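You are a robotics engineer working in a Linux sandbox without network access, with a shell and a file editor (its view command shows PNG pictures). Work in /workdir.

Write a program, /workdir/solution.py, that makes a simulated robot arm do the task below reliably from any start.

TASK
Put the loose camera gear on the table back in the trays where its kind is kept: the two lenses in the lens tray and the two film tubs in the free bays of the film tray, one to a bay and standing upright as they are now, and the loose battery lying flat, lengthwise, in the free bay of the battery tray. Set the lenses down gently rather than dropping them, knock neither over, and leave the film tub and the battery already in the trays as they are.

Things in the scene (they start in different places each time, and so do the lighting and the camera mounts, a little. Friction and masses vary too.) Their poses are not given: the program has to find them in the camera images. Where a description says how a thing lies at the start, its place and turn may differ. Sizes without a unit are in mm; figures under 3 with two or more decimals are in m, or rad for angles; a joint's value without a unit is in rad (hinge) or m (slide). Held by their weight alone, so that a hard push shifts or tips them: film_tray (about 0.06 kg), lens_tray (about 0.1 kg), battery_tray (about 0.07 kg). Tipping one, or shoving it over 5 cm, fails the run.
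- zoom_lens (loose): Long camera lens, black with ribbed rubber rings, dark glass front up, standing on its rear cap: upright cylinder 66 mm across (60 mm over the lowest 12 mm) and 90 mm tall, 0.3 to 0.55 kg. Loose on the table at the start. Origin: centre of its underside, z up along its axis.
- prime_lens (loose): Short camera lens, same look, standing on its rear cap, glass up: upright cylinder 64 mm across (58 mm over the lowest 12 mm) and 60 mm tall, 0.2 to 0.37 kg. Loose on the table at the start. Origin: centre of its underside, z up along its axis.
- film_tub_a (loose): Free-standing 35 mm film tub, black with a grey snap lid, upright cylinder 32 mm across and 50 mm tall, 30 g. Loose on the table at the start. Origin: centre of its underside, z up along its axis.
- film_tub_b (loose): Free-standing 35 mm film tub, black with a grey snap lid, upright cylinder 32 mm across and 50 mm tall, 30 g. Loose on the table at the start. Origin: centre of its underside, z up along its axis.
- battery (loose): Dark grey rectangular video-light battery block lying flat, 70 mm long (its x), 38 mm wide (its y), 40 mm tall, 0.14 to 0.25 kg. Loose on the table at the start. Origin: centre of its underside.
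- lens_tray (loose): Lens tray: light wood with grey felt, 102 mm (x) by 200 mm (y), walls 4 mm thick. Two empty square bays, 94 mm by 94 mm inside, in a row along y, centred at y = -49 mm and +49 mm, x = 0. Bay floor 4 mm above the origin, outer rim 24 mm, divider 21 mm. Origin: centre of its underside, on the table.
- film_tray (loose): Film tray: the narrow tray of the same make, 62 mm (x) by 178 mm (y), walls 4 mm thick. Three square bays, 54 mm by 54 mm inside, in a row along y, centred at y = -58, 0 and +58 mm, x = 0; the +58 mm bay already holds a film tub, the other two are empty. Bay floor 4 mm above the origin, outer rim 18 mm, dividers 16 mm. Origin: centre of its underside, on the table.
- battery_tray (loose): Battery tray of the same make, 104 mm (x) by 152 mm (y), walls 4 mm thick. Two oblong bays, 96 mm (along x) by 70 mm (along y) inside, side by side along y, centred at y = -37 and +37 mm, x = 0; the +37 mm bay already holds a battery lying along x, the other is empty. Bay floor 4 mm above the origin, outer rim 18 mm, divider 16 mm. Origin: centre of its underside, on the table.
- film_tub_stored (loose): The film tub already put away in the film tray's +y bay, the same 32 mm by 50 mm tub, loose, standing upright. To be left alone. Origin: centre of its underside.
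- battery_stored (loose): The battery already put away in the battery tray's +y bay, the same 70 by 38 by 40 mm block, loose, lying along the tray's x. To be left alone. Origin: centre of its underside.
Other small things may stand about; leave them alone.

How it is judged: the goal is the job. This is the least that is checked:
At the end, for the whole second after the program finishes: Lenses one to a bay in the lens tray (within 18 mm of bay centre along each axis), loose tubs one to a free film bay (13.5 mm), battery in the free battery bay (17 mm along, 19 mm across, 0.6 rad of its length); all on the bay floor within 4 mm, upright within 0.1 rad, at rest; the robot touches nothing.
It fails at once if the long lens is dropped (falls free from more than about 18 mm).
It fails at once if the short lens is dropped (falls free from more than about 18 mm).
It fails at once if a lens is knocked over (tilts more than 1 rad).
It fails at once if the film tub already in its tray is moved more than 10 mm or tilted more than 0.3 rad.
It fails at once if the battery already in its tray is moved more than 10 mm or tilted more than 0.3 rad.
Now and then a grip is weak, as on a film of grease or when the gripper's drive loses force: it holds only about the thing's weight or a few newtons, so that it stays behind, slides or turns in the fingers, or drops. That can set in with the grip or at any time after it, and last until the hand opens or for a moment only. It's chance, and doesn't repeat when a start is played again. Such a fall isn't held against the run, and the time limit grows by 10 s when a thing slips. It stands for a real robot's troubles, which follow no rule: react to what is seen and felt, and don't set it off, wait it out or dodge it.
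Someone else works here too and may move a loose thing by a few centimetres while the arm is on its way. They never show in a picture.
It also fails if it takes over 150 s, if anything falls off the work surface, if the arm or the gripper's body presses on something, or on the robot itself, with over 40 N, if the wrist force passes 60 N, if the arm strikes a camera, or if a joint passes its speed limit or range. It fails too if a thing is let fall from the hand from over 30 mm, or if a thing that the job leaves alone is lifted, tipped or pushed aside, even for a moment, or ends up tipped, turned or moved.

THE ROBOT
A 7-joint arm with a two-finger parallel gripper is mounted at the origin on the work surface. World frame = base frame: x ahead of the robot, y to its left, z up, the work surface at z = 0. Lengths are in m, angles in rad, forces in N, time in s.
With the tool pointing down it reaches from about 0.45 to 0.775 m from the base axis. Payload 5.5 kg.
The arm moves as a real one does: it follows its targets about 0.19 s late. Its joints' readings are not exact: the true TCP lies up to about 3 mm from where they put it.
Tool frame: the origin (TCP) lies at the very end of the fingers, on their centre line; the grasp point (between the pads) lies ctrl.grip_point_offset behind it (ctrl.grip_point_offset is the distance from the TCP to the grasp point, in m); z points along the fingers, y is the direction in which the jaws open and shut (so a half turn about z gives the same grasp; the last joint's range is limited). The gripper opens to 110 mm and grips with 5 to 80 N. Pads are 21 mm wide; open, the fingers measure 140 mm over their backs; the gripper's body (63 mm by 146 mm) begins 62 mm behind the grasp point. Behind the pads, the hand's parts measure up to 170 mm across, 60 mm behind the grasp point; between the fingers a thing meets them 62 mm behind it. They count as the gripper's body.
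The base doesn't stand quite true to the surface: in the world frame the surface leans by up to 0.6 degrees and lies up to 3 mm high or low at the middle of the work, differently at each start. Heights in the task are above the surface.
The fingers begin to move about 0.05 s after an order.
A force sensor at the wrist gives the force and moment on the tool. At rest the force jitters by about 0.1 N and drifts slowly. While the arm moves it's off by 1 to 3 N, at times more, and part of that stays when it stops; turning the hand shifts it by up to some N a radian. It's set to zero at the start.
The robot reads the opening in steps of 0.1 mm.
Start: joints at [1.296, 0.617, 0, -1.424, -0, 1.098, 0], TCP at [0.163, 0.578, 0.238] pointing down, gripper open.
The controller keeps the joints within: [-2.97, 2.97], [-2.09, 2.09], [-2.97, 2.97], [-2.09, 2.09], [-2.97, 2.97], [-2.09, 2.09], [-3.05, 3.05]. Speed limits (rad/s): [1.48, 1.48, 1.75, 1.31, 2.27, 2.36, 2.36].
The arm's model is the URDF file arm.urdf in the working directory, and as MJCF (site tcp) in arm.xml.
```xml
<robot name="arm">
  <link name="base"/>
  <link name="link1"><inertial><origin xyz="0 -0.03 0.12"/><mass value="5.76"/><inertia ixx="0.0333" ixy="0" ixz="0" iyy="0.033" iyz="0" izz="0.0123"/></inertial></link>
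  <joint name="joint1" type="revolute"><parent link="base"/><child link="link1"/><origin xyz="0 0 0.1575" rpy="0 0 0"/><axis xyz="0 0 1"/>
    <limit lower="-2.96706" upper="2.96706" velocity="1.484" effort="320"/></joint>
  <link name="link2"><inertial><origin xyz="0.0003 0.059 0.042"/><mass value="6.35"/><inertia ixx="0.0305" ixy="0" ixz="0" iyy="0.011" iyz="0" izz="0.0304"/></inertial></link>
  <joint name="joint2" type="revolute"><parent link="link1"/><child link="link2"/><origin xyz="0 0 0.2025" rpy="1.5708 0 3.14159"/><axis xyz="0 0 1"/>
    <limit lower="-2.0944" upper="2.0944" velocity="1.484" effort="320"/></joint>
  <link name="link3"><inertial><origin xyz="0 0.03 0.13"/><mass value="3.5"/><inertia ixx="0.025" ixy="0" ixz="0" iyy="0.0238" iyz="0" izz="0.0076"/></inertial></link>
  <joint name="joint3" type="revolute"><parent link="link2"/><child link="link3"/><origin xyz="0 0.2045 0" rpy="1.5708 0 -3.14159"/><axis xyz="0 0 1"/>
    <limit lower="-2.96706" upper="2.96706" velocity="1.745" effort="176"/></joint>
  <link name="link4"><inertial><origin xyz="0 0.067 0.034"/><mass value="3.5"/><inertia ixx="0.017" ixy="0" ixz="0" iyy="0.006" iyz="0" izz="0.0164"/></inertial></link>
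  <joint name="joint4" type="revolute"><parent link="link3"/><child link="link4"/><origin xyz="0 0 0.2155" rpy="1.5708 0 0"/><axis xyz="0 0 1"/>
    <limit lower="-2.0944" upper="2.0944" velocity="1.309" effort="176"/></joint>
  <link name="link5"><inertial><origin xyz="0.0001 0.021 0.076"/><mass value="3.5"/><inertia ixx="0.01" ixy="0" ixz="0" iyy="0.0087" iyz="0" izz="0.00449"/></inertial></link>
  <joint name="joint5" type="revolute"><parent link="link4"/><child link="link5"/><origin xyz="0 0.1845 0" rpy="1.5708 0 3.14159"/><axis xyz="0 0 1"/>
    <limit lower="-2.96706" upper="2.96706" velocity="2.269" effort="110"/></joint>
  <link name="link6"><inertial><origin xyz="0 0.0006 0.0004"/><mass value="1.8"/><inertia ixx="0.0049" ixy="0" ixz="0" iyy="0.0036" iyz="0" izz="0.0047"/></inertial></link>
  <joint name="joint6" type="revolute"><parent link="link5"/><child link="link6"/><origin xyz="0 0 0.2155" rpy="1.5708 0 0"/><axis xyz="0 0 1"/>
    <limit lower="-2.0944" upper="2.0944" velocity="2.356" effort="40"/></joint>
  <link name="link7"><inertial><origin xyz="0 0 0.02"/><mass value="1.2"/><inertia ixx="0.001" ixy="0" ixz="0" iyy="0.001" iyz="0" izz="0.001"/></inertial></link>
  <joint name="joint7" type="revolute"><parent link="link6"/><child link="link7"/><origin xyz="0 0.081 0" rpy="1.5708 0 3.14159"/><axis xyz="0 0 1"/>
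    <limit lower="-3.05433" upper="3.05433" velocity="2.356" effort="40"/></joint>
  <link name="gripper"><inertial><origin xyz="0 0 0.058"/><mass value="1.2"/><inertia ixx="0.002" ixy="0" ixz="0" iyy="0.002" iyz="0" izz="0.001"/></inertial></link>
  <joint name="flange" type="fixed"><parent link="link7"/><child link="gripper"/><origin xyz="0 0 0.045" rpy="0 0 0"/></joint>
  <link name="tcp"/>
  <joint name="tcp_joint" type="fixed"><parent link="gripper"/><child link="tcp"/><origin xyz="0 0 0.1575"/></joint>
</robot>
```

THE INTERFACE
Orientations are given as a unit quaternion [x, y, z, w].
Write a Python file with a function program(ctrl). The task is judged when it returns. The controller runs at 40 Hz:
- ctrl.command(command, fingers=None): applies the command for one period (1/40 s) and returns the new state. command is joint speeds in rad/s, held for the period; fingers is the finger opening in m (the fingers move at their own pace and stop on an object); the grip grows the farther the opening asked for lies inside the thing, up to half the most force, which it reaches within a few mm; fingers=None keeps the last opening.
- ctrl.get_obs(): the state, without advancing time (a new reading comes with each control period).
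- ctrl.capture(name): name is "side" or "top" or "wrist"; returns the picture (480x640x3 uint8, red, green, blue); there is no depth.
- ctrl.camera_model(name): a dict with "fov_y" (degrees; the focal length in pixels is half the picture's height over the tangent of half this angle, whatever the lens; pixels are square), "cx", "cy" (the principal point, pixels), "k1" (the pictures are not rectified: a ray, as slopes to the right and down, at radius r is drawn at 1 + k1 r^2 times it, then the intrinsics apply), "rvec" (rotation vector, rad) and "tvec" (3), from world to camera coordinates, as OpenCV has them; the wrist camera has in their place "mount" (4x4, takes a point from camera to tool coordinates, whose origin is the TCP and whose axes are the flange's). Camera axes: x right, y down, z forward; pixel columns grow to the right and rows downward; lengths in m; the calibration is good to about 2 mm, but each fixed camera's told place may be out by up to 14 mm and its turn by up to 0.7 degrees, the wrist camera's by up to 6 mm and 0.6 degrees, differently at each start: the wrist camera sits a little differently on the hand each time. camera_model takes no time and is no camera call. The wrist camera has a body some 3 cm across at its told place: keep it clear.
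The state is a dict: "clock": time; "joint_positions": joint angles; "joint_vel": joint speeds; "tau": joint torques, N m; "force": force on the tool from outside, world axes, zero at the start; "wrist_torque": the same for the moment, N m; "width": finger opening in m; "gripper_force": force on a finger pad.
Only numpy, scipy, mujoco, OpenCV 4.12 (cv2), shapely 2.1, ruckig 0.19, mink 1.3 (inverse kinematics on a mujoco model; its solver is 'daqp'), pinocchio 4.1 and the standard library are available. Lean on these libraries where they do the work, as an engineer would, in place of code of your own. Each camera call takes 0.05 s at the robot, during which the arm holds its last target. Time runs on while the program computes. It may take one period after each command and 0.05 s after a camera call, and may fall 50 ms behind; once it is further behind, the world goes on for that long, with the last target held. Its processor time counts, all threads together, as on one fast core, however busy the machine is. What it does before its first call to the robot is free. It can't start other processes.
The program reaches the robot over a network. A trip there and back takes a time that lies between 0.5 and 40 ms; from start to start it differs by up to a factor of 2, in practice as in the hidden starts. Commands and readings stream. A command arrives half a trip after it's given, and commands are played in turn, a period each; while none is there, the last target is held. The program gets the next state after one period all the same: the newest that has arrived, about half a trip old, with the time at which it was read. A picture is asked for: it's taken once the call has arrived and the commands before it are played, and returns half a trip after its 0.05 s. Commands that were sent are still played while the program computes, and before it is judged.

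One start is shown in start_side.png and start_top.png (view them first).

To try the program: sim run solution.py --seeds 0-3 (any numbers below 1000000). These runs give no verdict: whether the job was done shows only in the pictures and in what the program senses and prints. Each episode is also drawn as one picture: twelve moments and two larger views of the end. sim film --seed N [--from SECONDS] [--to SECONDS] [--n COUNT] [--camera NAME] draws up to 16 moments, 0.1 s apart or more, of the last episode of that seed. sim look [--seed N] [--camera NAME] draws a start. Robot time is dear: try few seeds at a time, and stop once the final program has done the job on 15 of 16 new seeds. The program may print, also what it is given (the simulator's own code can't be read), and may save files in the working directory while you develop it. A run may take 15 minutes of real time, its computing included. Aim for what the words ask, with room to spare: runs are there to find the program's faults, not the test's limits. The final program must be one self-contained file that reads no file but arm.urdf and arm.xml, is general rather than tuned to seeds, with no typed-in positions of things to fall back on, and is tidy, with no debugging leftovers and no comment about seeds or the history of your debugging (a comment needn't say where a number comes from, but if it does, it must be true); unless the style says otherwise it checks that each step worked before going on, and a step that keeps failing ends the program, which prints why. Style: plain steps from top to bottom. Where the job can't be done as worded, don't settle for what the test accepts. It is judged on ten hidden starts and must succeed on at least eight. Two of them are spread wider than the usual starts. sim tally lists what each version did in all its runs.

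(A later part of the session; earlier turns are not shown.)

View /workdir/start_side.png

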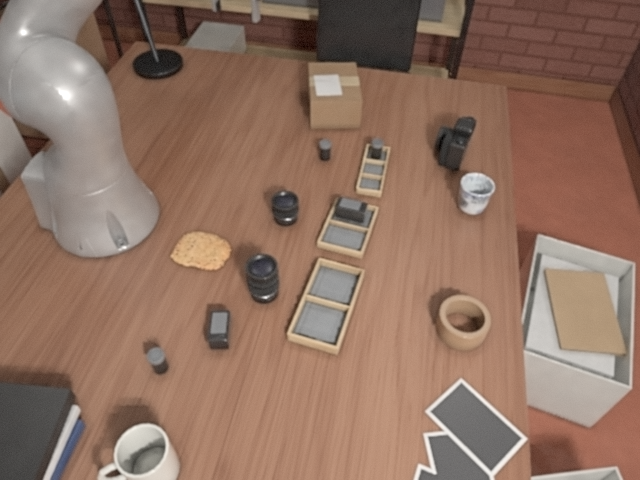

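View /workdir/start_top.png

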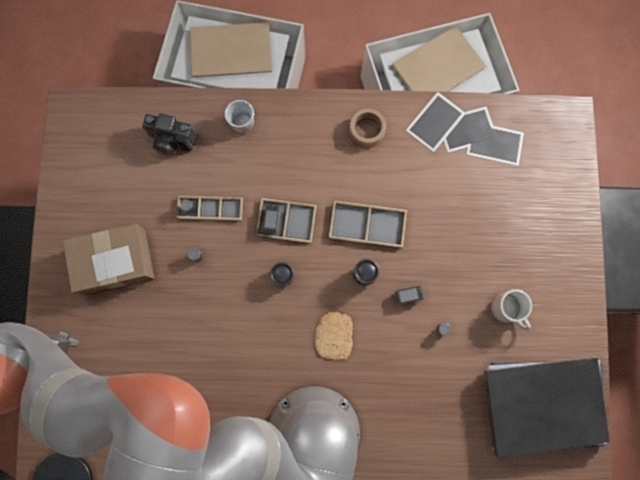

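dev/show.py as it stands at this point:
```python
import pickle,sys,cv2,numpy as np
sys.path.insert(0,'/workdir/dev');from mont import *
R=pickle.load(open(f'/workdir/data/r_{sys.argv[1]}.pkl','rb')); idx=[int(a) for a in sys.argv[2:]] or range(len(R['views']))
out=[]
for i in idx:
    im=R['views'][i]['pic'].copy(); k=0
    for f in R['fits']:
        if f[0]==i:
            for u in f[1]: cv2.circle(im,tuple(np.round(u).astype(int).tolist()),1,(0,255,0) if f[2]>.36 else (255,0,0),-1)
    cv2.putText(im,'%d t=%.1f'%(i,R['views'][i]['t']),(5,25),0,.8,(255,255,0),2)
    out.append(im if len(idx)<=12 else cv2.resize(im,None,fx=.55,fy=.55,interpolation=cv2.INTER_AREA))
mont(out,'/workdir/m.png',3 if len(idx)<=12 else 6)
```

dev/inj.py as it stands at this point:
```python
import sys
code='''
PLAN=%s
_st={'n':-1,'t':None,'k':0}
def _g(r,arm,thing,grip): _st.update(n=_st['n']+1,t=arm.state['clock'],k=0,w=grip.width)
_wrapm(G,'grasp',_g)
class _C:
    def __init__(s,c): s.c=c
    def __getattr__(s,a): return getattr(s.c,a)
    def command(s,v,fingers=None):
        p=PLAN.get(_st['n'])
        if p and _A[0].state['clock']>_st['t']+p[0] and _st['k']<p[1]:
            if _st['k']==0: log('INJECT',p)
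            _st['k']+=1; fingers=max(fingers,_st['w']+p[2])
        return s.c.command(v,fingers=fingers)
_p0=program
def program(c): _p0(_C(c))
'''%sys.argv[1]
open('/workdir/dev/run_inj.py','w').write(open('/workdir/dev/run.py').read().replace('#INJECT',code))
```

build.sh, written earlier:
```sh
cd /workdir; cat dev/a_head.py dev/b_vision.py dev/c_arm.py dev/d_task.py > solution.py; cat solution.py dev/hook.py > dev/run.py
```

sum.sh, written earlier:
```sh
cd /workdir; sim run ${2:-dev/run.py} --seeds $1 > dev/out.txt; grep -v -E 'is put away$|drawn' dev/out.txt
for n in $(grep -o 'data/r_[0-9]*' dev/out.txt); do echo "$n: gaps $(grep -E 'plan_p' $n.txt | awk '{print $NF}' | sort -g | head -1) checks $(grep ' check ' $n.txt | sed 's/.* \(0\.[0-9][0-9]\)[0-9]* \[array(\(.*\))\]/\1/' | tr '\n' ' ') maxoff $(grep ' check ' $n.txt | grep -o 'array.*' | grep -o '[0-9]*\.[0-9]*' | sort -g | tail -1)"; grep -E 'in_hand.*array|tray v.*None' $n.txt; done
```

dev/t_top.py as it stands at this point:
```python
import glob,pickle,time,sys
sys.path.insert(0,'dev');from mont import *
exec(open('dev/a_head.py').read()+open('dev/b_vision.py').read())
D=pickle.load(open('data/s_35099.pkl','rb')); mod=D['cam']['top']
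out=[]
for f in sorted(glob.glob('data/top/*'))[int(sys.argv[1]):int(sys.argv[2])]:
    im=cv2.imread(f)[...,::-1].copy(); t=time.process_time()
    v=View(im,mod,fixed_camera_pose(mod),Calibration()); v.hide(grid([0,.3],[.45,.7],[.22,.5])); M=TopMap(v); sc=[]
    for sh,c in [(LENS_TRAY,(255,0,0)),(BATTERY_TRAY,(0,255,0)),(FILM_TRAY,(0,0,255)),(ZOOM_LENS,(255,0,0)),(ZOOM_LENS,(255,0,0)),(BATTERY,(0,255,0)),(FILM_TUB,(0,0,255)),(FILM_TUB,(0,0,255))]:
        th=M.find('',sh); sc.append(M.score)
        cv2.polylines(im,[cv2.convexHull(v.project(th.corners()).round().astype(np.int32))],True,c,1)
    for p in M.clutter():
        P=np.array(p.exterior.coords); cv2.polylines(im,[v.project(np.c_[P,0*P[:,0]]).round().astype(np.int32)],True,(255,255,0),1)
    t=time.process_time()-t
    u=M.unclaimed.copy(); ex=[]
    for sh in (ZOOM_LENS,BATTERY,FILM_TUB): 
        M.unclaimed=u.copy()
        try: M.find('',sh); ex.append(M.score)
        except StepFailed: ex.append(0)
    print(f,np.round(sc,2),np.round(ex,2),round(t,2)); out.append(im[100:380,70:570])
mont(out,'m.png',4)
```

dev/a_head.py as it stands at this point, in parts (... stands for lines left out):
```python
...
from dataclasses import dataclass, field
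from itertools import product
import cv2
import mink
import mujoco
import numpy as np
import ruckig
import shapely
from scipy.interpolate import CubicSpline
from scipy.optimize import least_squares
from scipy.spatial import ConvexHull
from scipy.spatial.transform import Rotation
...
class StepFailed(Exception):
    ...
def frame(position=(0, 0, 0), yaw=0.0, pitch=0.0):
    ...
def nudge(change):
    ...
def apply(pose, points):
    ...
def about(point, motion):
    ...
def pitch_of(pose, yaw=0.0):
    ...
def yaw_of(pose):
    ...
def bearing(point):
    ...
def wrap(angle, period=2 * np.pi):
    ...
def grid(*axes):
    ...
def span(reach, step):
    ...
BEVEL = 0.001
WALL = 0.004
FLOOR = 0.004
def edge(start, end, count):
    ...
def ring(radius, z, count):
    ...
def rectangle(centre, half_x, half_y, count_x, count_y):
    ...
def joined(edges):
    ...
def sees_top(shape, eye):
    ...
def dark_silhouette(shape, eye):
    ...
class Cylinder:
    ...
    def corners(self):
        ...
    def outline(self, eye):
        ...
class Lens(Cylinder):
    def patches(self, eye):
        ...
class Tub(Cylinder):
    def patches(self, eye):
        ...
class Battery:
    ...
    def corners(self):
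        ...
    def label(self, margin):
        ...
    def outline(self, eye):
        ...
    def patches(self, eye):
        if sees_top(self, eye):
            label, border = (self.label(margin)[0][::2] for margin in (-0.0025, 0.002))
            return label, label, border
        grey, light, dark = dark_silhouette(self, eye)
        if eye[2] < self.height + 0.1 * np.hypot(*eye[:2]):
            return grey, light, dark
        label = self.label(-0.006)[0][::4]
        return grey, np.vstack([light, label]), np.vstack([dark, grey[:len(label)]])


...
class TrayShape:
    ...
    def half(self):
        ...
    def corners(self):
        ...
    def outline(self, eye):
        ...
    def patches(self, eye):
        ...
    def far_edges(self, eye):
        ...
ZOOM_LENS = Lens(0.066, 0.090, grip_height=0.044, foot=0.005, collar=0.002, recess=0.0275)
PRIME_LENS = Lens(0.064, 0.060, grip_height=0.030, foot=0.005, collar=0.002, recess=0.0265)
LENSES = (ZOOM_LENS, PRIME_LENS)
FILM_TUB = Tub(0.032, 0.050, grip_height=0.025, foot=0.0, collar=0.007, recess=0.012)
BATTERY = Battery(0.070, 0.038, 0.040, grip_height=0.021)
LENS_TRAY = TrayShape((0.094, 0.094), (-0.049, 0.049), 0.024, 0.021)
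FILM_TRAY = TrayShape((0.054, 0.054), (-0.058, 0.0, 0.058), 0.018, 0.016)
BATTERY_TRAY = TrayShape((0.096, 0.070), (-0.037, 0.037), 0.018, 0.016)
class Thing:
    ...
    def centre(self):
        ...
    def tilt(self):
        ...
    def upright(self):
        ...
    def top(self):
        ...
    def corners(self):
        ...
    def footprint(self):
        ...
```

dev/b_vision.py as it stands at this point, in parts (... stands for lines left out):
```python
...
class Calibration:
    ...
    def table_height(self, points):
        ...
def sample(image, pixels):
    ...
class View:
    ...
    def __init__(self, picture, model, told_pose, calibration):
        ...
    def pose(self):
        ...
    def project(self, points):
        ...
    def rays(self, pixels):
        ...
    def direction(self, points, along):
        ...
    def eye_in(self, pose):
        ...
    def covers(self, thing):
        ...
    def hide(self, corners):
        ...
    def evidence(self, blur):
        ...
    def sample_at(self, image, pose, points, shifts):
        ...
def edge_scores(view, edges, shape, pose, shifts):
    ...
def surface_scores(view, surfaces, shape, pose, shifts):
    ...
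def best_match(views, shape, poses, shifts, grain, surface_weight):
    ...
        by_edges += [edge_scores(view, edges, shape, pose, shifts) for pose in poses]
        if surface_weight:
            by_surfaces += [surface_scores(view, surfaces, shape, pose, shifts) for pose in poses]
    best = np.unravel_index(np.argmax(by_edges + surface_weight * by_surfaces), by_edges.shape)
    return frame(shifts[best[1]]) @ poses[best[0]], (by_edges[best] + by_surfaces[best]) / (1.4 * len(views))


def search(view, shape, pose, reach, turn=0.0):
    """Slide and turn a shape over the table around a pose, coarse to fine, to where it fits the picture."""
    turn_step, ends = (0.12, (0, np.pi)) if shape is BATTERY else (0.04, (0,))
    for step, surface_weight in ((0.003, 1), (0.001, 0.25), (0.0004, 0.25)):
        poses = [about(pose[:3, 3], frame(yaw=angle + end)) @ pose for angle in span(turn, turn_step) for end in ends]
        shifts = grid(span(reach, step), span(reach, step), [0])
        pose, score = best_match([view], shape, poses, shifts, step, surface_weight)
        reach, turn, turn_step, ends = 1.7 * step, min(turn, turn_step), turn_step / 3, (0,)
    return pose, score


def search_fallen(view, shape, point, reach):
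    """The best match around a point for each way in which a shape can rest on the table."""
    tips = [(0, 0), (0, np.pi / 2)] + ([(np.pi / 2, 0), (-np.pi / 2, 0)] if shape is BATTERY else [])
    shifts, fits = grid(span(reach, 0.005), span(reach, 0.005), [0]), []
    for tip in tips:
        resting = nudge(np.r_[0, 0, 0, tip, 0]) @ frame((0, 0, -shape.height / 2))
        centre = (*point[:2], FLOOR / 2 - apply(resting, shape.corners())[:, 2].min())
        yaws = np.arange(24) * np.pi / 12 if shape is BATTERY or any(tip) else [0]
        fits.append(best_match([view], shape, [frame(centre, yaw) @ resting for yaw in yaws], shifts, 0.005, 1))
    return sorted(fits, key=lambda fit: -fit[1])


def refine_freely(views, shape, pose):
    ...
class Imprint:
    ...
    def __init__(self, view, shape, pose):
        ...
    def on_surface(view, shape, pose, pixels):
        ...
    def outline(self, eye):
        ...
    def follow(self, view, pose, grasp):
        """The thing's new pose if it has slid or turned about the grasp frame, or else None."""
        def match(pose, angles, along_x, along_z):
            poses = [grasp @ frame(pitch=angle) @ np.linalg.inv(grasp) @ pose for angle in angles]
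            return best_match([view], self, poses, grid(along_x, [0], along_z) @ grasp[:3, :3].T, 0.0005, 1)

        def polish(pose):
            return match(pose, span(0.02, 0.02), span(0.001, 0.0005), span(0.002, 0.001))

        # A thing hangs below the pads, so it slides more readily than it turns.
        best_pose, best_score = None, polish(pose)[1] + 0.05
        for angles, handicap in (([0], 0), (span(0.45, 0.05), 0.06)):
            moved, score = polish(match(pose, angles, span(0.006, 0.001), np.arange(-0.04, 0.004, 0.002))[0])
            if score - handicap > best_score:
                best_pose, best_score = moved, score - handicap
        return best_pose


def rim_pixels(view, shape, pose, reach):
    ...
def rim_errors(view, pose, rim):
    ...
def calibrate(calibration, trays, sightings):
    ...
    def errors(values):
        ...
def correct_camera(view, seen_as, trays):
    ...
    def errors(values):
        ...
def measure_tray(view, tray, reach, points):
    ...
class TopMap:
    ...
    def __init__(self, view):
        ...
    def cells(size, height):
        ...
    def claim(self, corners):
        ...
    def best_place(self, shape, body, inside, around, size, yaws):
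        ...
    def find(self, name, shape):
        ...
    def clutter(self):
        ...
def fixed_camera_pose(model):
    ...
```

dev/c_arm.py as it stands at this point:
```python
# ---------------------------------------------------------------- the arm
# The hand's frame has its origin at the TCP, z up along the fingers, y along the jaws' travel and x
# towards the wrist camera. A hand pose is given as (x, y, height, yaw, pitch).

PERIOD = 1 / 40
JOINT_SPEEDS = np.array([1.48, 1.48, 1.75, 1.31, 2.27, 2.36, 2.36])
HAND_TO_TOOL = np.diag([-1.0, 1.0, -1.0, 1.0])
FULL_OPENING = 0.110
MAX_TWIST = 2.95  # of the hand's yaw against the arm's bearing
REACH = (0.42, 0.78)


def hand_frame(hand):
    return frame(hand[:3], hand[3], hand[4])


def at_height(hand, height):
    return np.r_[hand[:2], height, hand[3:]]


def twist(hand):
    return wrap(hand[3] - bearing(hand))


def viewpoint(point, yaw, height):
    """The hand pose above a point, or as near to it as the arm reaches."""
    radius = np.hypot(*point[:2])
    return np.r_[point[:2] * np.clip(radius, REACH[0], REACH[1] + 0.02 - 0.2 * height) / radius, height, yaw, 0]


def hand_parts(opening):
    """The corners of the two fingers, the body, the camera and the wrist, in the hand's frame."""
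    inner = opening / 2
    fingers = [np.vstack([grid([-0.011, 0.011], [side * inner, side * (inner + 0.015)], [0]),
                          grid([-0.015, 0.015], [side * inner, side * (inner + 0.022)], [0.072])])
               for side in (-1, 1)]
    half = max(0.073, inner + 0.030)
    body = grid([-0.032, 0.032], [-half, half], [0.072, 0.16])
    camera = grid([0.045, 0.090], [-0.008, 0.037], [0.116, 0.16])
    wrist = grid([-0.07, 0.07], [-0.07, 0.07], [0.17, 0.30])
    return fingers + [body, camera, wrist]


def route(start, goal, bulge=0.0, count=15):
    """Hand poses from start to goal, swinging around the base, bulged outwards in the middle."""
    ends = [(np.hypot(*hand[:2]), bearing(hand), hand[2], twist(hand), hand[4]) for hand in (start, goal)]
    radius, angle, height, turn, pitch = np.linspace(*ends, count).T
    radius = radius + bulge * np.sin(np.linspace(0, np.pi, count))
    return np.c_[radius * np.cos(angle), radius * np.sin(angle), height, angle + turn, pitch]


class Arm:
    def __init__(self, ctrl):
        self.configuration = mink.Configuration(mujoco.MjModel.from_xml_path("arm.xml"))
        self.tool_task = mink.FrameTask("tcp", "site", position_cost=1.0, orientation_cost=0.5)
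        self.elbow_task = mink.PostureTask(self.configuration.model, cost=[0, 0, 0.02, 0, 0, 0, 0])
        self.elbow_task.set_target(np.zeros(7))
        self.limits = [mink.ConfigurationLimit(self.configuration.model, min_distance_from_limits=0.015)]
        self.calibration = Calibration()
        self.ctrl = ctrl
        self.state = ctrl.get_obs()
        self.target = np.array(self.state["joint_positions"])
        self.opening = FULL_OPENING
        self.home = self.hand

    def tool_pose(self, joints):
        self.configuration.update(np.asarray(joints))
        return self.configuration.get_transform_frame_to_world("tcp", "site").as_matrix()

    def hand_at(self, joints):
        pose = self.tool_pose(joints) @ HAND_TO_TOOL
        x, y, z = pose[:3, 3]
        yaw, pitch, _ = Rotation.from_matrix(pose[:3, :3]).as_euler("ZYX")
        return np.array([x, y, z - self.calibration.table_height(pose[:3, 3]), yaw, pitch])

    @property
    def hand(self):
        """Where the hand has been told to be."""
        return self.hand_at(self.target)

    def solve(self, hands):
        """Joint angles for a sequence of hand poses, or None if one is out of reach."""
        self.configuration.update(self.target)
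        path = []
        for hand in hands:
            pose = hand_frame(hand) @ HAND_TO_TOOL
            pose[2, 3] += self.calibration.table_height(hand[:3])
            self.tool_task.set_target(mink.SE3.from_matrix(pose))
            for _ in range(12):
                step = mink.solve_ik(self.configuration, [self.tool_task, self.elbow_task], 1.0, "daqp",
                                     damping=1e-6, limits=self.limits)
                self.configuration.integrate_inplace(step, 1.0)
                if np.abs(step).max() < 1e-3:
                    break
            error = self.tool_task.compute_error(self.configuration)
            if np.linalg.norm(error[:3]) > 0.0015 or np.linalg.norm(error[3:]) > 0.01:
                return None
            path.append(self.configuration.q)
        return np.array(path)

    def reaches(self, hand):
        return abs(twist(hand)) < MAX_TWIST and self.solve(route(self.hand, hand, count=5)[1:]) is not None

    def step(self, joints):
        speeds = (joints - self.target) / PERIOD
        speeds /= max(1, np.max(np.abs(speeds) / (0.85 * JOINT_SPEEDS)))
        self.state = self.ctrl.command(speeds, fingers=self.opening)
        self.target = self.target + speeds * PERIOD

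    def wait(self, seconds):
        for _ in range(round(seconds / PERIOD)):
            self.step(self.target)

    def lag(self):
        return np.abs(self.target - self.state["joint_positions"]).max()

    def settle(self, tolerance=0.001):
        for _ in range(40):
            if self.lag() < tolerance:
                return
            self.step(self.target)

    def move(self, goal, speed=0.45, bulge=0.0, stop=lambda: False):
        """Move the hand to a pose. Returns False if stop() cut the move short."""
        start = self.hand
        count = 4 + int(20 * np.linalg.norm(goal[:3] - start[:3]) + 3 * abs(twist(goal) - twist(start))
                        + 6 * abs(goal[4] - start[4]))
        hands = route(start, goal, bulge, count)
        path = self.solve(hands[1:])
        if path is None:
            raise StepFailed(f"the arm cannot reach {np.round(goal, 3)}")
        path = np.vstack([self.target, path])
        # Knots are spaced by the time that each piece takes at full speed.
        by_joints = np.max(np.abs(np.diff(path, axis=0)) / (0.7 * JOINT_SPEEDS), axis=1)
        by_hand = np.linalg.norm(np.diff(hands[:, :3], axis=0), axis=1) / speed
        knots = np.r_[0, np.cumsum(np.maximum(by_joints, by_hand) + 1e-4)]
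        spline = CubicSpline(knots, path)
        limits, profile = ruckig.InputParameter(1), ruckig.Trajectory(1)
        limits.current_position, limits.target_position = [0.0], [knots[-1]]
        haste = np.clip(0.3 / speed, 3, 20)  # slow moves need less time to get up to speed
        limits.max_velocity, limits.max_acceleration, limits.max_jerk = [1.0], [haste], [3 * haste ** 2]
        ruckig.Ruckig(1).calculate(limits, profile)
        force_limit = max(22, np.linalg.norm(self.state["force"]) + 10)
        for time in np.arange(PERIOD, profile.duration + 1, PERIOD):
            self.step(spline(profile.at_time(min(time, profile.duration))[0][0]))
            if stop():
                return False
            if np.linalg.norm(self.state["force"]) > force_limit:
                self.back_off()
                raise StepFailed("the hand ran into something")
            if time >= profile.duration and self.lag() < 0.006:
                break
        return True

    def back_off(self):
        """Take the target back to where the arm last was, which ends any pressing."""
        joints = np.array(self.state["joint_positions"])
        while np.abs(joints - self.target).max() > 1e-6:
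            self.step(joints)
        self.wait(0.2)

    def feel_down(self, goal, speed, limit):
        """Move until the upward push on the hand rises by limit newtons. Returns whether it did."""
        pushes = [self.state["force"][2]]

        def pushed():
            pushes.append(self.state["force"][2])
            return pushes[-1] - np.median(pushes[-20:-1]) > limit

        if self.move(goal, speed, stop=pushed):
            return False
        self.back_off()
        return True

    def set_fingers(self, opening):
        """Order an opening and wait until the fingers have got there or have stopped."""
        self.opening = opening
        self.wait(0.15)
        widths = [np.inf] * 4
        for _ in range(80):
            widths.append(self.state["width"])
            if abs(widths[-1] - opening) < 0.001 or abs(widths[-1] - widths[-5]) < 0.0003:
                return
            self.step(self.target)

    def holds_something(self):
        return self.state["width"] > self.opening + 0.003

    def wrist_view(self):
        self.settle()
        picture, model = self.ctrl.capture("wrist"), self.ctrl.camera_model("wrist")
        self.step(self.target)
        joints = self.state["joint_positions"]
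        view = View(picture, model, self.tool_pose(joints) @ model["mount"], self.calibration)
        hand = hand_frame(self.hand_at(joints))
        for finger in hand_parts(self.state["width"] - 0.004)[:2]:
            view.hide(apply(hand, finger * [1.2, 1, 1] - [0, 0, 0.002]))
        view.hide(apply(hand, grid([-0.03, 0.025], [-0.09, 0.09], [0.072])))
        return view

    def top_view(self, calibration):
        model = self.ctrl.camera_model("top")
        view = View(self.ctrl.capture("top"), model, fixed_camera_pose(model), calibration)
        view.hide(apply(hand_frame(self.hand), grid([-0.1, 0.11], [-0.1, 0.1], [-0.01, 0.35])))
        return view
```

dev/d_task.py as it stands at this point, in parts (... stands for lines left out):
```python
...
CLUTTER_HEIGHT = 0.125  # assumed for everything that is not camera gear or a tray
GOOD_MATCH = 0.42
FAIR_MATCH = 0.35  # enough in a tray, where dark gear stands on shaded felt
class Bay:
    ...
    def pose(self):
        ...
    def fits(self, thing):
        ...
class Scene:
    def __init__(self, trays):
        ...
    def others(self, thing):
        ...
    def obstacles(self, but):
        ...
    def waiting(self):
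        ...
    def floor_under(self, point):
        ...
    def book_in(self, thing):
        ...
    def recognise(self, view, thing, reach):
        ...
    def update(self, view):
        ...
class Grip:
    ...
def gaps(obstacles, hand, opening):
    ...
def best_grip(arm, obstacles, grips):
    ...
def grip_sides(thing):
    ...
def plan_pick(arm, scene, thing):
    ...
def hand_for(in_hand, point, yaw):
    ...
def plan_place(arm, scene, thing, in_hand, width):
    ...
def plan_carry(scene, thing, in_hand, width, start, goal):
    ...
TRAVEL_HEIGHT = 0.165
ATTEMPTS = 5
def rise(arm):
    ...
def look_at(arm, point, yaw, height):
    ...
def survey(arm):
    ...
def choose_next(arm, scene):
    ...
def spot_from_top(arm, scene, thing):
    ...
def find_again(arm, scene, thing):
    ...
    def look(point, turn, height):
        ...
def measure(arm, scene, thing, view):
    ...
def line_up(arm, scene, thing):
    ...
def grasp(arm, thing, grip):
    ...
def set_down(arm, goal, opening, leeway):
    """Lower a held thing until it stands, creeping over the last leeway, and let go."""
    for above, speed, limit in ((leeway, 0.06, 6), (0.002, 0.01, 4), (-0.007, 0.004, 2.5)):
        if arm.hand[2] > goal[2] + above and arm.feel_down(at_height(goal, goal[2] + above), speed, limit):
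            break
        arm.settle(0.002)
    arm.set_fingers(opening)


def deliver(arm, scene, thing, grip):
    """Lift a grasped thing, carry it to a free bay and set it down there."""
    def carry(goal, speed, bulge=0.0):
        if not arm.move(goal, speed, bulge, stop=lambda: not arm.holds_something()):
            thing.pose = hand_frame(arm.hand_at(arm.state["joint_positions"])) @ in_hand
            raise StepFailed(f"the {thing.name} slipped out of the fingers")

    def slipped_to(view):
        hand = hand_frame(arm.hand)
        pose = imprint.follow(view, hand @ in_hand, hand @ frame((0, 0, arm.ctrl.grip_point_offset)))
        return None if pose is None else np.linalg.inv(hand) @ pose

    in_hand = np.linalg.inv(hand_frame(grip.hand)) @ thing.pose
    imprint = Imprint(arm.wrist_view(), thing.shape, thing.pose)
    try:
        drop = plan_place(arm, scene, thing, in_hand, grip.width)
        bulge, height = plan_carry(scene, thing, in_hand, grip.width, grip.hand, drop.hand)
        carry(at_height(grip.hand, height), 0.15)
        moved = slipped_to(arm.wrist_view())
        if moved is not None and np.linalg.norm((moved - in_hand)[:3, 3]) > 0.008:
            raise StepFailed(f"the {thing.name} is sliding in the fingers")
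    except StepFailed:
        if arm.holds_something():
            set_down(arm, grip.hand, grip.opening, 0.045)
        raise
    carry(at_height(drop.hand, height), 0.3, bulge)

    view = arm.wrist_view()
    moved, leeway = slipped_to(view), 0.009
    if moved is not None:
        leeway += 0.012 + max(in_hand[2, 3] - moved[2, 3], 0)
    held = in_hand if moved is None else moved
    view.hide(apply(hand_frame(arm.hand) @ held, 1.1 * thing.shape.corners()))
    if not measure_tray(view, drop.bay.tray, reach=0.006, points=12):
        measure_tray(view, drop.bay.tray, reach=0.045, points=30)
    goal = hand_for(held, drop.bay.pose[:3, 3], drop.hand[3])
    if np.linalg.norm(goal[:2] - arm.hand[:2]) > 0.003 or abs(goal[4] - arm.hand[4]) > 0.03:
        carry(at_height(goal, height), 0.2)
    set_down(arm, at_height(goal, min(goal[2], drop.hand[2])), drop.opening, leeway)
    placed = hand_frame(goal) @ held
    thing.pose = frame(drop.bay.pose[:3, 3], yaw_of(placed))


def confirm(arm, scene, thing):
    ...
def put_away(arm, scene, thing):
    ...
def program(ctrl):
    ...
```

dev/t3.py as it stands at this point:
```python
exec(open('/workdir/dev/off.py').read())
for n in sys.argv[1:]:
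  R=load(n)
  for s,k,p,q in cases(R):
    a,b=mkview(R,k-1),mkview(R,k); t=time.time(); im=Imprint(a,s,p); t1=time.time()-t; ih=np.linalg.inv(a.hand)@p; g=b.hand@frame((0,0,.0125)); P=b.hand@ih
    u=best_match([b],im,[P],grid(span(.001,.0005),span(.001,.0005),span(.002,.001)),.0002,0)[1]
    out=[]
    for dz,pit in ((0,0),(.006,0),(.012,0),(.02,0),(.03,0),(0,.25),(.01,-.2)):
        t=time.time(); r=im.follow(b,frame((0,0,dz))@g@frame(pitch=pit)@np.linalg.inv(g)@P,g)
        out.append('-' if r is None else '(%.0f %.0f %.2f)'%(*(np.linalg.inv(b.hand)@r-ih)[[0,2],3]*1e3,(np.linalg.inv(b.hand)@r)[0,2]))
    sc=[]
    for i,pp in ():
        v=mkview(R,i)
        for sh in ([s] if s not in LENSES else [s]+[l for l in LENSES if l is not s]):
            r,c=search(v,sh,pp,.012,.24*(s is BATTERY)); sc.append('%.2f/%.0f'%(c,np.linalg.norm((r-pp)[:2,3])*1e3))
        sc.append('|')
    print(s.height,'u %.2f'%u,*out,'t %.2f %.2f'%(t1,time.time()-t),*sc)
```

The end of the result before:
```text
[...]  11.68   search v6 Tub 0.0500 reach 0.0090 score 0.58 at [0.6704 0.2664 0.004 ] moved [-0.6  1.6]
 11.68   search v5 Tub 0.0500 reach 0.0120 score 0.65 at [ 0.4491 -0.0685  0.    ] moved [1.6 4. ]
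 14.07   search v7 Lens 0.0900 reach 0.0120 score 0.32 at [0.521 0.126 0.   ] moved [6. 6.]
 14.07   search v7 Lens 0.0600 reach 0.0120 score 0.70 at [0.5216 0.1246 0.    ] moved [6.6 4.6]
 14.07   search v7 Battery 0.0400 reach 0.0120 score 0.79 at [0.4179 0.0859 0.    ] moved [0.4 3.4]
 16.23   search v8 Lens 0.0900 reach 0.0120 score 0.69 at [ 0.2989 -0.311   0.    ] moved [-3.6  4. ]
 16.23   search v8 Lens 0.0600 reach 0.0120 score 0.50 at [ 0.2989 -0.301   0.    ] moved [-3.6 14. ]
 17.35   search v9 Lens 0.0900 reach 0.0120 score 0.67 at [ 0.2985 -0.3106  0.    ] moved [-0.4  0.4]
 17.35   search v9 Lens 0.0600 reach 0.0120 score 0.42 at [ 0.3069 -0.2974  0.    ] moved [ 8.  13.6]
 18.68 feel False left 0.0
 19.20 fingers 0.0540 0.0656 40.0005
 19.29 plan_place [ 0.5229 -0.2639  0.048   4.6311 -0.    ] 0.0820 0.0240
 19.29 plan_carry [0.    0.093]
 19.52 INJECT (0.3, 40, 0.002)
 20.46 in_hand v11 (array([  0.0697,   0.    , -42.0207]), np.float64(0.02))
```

```bash
cd /workdir; tail -18 data/r_3481.txt; python dev/show.py 3481 31 32 33 35 36; cp m.png m2.png; python dev/show.py 13647 10 11
```

View /workdir/m2.png

View /workdir/m.png

```text
 63.23   search v31 Battery 0.0400 reach 0.0120 score 0.78 at [0.4476 0.4066 0.    ] moved [-2.4 11.6]
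 63.23 plan_pick battery [ 0.4476  0.4066  0.021  -1.5683  0.    ] 0.0600 0.0141
 65.03   search v32 Battery 0.0400 reach 0.0120 score 0.76 at [0.4476 0.4056 0.    ] moved [ 0. -1.]
 66.05 feel False left 0.0
 66.40 fingers 0.0260 0.0378 39.9991
 66.49 plan_place [ 0.6255  0.018   0.025   0.0631 -0.    ] 0.0460 0.0070
 66.49 plan_carry [-0.1   0.09]
 67.75 in_hand v34 None
 70.33 in_hand v35 None
 70.33   search v35 TrayShape 0.0180 reach 0.0450 score 0.82 at [0.6247 0.0563 0.    ] moved [1.6 1.4]
 70.33 tray v35 battery tray [-0.5719 -0.7868]
 71.89 feel False left 0.0
 73.17 feel True left 9.9
 73.34 fingers 0.0460 0.0451 0.0000
 74.75   search v36 Battery 0.0400 reach 0.0150 score 0.74 at [0.6319 0.0176 0.004 ] moved [7.  0.4]
 74.75 check battery 0.7415 [array([ 7.0113, -0.0386])]
 74.75 PRINT 75 s: the battery is put away
 74.75 PRINT Everything is put away.
```

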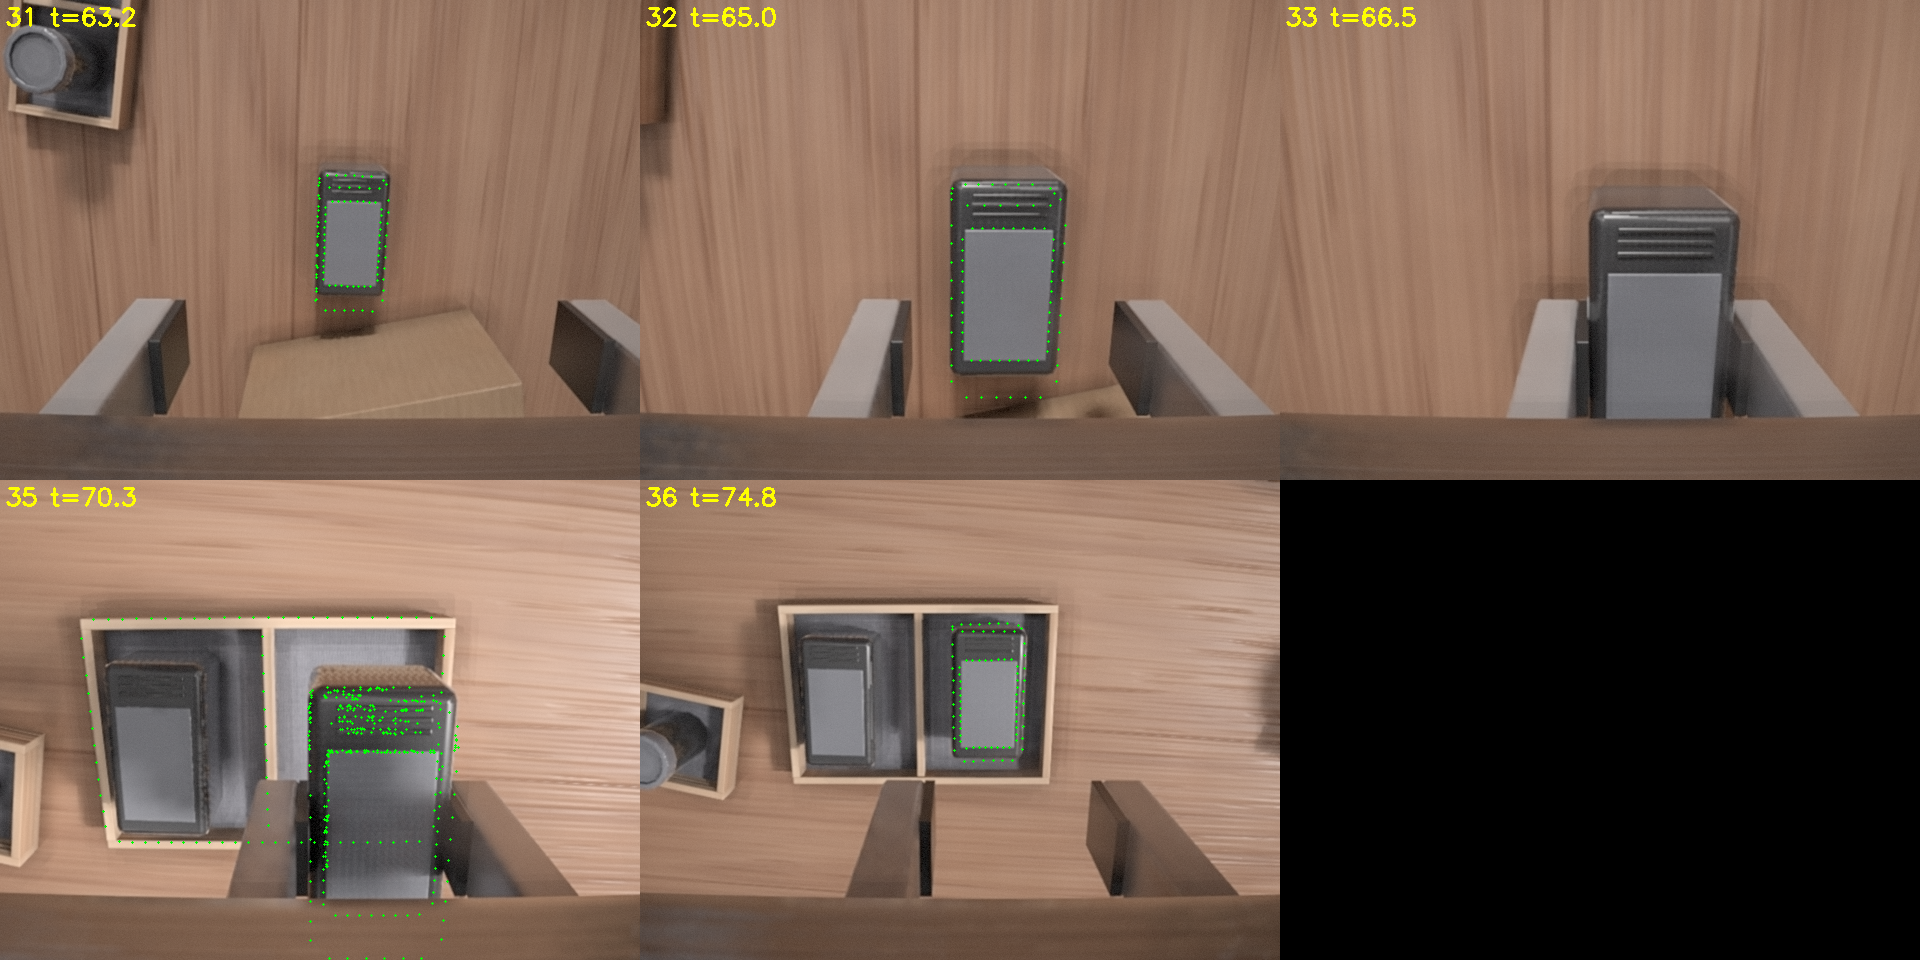

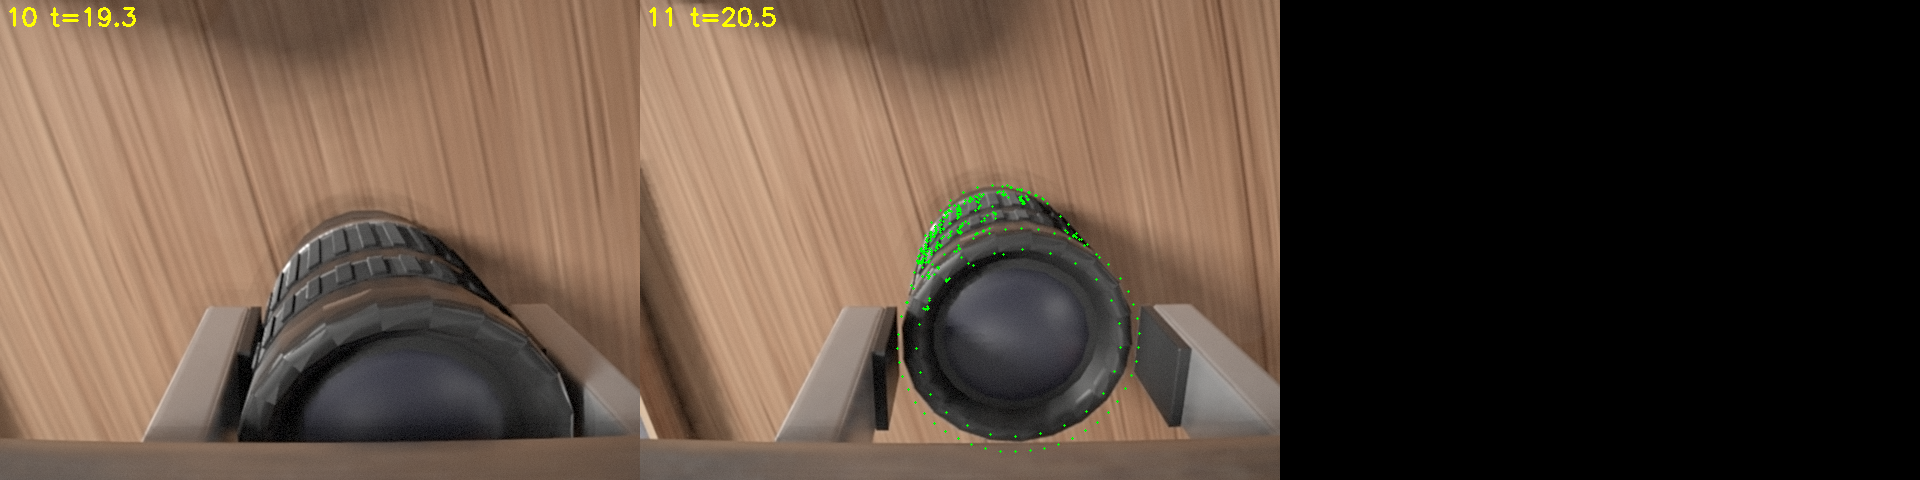

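```bash
cd /workdir; python - <<'E'
s=open('dev/a_head.py').read()
s=s.replace('''            return label, label, border
''','''            ends = grid([-0.031, 0.031], span(0.012, 0.006), [self.height])
            return np.vstack([label[::2], ends]), label, border
''')
open('dev/a_head.py','w').write(s)
s=open('dev/b_vision.py').read()
a=s.index('def search(view'); b=s.index('def search_fallen')
s=s[:a]+'''def search(view, shape, pose, reach, turn=0.0):
    """Slide and turn a shape over the table around a pose, coarse to fine, to where it fits the picture."""
    def narrow_down(pose, reach, turn, turn_step):
        for step, surface_weight in ((0.003, 1), (0.001, 0.25), (0.0004, 0.25)):
            poses = [about(pose[:3, 3], frame(yaw=angle)) @ pose for angle in span(turn, turn_step)]
            shifts = grid(span(reach, step), span(reach, step), [0])
            pose, score = best_match([view], shape, poses, shifts, step, surface_weight)
            reach, turn, turn_step = 1.7 * step, min(turn, turn_step), turn_step / 3
        return pose, score

    if shape is BATTERY:
        fits = [narrow_down(pose @ frame(yaw=end), reach, turn, 0.12) for end in (0, np.pi)]
        return max(fits, key=lambda fit: fit[1])
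    return narrow_down(pose, reach, turn, 0.04)


'''+s[b:]
s=s.replace('np.arange(-0.04, 0.004, 0.002)','np.arange(-0.048, 0.004, 0.002)')
open('dev/b_vision.py','w').write(s)
s=open('dev/c_arm.py').read()
s=s.replace('''        """Move until the upward push on the hand rises by limit newtons. Returns whether it did."""
        pushes = [self.state["force"][2]]

        def pushed():
            pushes.append(self.state["force"][2])
            return pushes[-1] - np.median(pushes[-20:-1]) > limit

        if self.move(goal, speed, stop=pushed):''','''        """Move until the upward push on the hand rises by limit newtons, or until the hand loses its load.

        Returns whether either happened.
        """
        pushes, loaded = [self.state["force"][2]], self.holds_something()

        def stop():
            pushes.append(self.state["force"][2])
            return pushes[-1] - np.median(pushes[-20:-1]) > limit or (loaded and not self.holds_something())

        if self.move(goal, speed, stop=stop):''')
s=s.replace('''        return self.state["width"] > self.opening + 0.003''','''        return self.state["width"] > self.opening + 0.006''')
open('dev/c_arm.py','w').write(s)
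s=open('dev/d_task.py').read()
s=s.replace('''        if arm.hand[2] > goal[2] + above and arm.feel_down(''','''        if not arm.holds_something():
            break
        if arm.hand[2] > goal[2] + above and arm.feel_down(''')
s=s.replace('''    try:
        drop = plan_place''','''    longest_slide = thing.top - grip.hand[2]
    try:
        drop = plan_place''').replace('''grip.opening, 0.045)''','''grip.opening, longest_slide + 0.008)''')
s=s.replace('slipped_to(view), 0.009','slipped_to(view), 0.011').replace('leeway += 0.012 + max','leeway += 0.01 + max')
open('dev/d_task.py','w').write(s)
E
python - <<'E'
exec(open('/workdir/dev/off.py').read())
R=load(3481)
for i in (31,32): print(search(mkview(R,i),BATTERY,frame((.4476,.4066,0),-1.568),.012,.24))
E
sh dev/build.sh; python dev/inj.py "{0:(0.3,30,0.002),2:(0.55,2,0.0003),4:(2.2,10,0.003)}"; sh dev/sum.sh 6 dev/run_inj.py; f=$(ls -t data/r_*.txt|head -1); awk '$1>18.5' $f | grep -v -E 'TrayShape|plan_pick'
```

```text
(array([[-0.003, -1.   ,  0.   ,  0.448],
       [ 1.   , -0.003,  0.   ,  0.399],
       [ 0.   ,  0.   ,  1.   ,  0.   ],
       [ 0.   ,  0.   ,  0.   ,  1.   ]]), np.float64(0.7501198795036367))
(array([[-0.003, -1.   ,  0.   ,  0.448],
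       [ 1.   , -0.003,  0.   ,  0.399],
       [ 0.   ,  0.   ,  1.   ,  0.   ],
       [ 0.   ,  0.   ,  0.   ,  1.   ]]), np.float64(0.7205315901293203))
seed 6: ran (77.51 s, 4.32 s of it while the program computed)
  peaks (forces smoothed over 0.04 s; joint_speed as a share of its limit): {'wrist_N': 23.62, 'joint_speed': 0.7}
  printed:
    21 s: the first lens is sliding in the fingers; trying again
    71 s: the first film tub slipped out of the fingers; trying again
    76 s: no grip is within the arm's reach; trying again
    76 s: no grip is within the arm's reach; trying again
    76 s: no grip is within the arm's reach; trying again
    Giving up: no grip is within the arm's reach
    data/r_13647
1 run
data/r_13647: gaps 0.0100 checks 0.56 0.53 0.62  maxoff 1.4547
 20.59 in_hand v11 (array([ -1.0899,   0.    , -47.9791]), np.float64(0.019999999999999997))
 18.81 feel False left 0.0
 19.33 fingers 0.0540 0.0656 40.0005
 19.43 plan_place [ 0.5228 -0.2639  0.048   4.6314 -0.    ] 0.0820 0.0240
 19.43 plan_carry [0.    0.093]
 19.65 INJECT (0.3, 30, 0.002)
 20.59 in_hand v11 (array([ -1.0899,   0.    , -47.9791]), np.float64(0.019999999999999997))
 20.59 PRINT 21 s: the first lens is sliding in the fingers; trying again
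 22.73 fallen v12 [(np.float64(0.76), array([ 0.2985, -0.3106,  0.002 ]), array([0., 0., 1.])), (np.float64(0.43), array([ 0.245, -0.284,  0.035]), array([ 0.9659, -0.2588,  0.    ]))]
 25.10 refine [12, 13] 0.6583 [ 0.2968 -0.3076 -0.002 ] [ 0.03   -0.03    0.9991]
 25.10   search v13 Lens 0.0900 reach 0.0060 score 0.68 at [ 0.3001 -0.3095  0.    ] moved [ 2.  -0.6]
 26.17   search v14 Lens 0.0900 reach 0.0120 score 0.68 at [ 0.3001 -0.3099  0.    ] moved [ 0.  -0.4]
 26.17   search v14 Lens 0.0600 reach 0.0120 score 0.46 at [ 0.2897 -0.3125  0.    ] moved [-10.4  -3. ]
 27.25   search v15 Lens 0.0900 reach 0.0120 score 0.68 at [ 0.3001 -0.3099  0.    ] moved [0. 0.]
 27.25   search v15 Lens 0.0600 reach 0.0120 score 0.41 at [ 0.2857 -0.3213  0.    ] moved [-14.4 -11.4]
 28.60 feel False left 0.0
 29.10 fingers 0.0540 0.0656 40.0003
 29.18 plan_place [ 0.5228 -0.2639  0.048   0.3117 -0.    ] 0.0820 0.0240
 29.18 plan_carry [0.    0.093]
 30.34 in_hand v17 None
 32.17 in_hand v18 None
 32.17 tray v18 lens tray [ 0.5192 -0.3124]
 33.21 feel False left 0.0
 34.31 feel False left 0.0
 35.48 feel True left 6.1
 35.71 fingers 0.0820 0.0814 0.0000
 37.05   search v19 Lens 0.0900 reach 0.0150 score 0.56 at [ 0.5232 -0.2641  0.004 ] moved [ 0.  -0.6]
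 37.05 check first lens 0.5606 [array([ 0.0487, -0.598 ])]
 37.05 PRINT 37 s: the first lens is put away
 38.84   search v20 Lens 0.0900 reach 0.0120 score 0.33 at [0.5196 0.1368 0.    ] moved [-2.  12.2]
 38.84   search v20 Lens 0.0600 reach 0.0120 score 0.70 at [0.5222 0.1266 0.    ] moved [0.6 2. ]
 38.84   search v20 Battery 0.0400 reach 0.0120 score 0.68 at [0.4175 0.0875 0.    ] moved [-0.4  1.6]
 40.16   search v21 Lens 0.0900 reach 0.0120 score 0.21 at [0.5216 0.1238 0.    ] moved [-0.6 -2.8]
 40.16   search v21 Lens 0.0600 reach 0.0120 score 0.68 at [0.5226 0.1262 0.    ] moved [ 0.4 -0.4]
 41.26 feel False left 0.0
 41.76 fingers 0.0520 0.0635 39.9979
 41.85 plan_place [ 0.5152 -0.3612  0.034   1.0968 -0.    ] 0.0800 0.0100
 41.85 plan_carry [0.15  0.119]
 42.33 INJECT (0.55, 2, 0.0003)
 43.27 in_hand v23 None
 46.52 in_hand v24 None
 46.52 tray v24 lens tray [ 0.5185 -0.3124]
 48.23 feel False left 0.0
 49.30 feel False left 0.0
 49.77 feel True left 9.0
 50.00 fingers 0.0800 0.0793 0.0000
 51.36   search v25 Lens 0.0600 reach 0.0150 score 0.53 at [ 0.5155 -0.3623  0.004 ] moved [ 1. -1.]
 51.36 check second lens 0.5345 [array([ 1.0791, -0.9141])]
 51.36 PRINT 51 s: the second lens is put away
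 52.94   search v26 Tub 0.0500 reach 0.0120 score 0.61 at [ 0.4477 -0.0671  0.    ] moved [-1.4  1.4]
 54.20   search v27 Tub 0.0500 reach 0.0120 score 0.61 at [ 0.4473 -0.0665  0.    ] moved [-0.4  0.6]
 55.23 feel False left 0.0
 55.75 fingers 0.0200 0.0314 39.9992
 55.83 plan_place [ 0.6676  0.2068  0.029   1.9057 -0.    ] 0.0480 0.0110
 55.83 plan_carry [0.    0.068]
 56.94 in_hand v29 None
 59.16 in_hand v30 None
 59.16 tray v30 film tray [0.6675 0.2072]
 60.08 feel False left 0.0
 61.15 feel False left 0.0
 62.23 feel True left 6.6
 62.45 fingers 0.0480 0.0472 0.0000
 63.84   search v31 Tub 0.0500 reach 0.0150 score 0.63 at [0.6689 0.2062 0.004 ] moved [ 1.4 -1. ]
 63.84 check second film tub 0.6291 [array([ 1.4547, -0.9186])]
 63.84 PRINT 64 s: the second film tub is put away
 65.56   search v32 Tub 0.0500 reach 0.0120 score 0.57 at [0.4081 0.304  0.    ] moved [0.6 4. ]
 66.83   search v33 Tub 0.0500 reach 0.0120 score 0.60 at [0.4075 0.305  0.    ] moved [-0.6  1. ]
 67.85 feel False left 0.0
 68.35 fingers 0.0200 0.0314 39.9986
 68.44 plan_place [ 0.6642  0.1493  0.029   1.9065 -0.    ] 0.0480 0.0110
 68.44 plan_carry [-0.05   0.079]
 69.63 in_hand v35 None
 70.57 INJECT (2.2, 10, 0.003)
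 70.94 PRINT 71 s: the first film tub slipped out of the fingers; trying again
 73.33 fallen v36 [(np.float64(0.7), array([0.6432, 0.2553, 0.018 ]), array([1., 0., 0.])), (np.float64(0.47), array([0.6732, 0.2553, 0.002 ]), array([0., 0., 1.]))]
 75.72 refine [36, 37] 0.6726 [0.6457 0.254  0.0136] [ 0.9924 -0.03   -0.1197]
 75.72 PRINT 76 s: no grip is within the arm's reach; trying again
 75.72 PRINT 76 s: no grip is within the arm's reach; trying again
 75.72 PRINT 76 s: no grip is within the arm's reach; trying again
 75.72 PRINT Giving up: no grip is within the arm's reach
```

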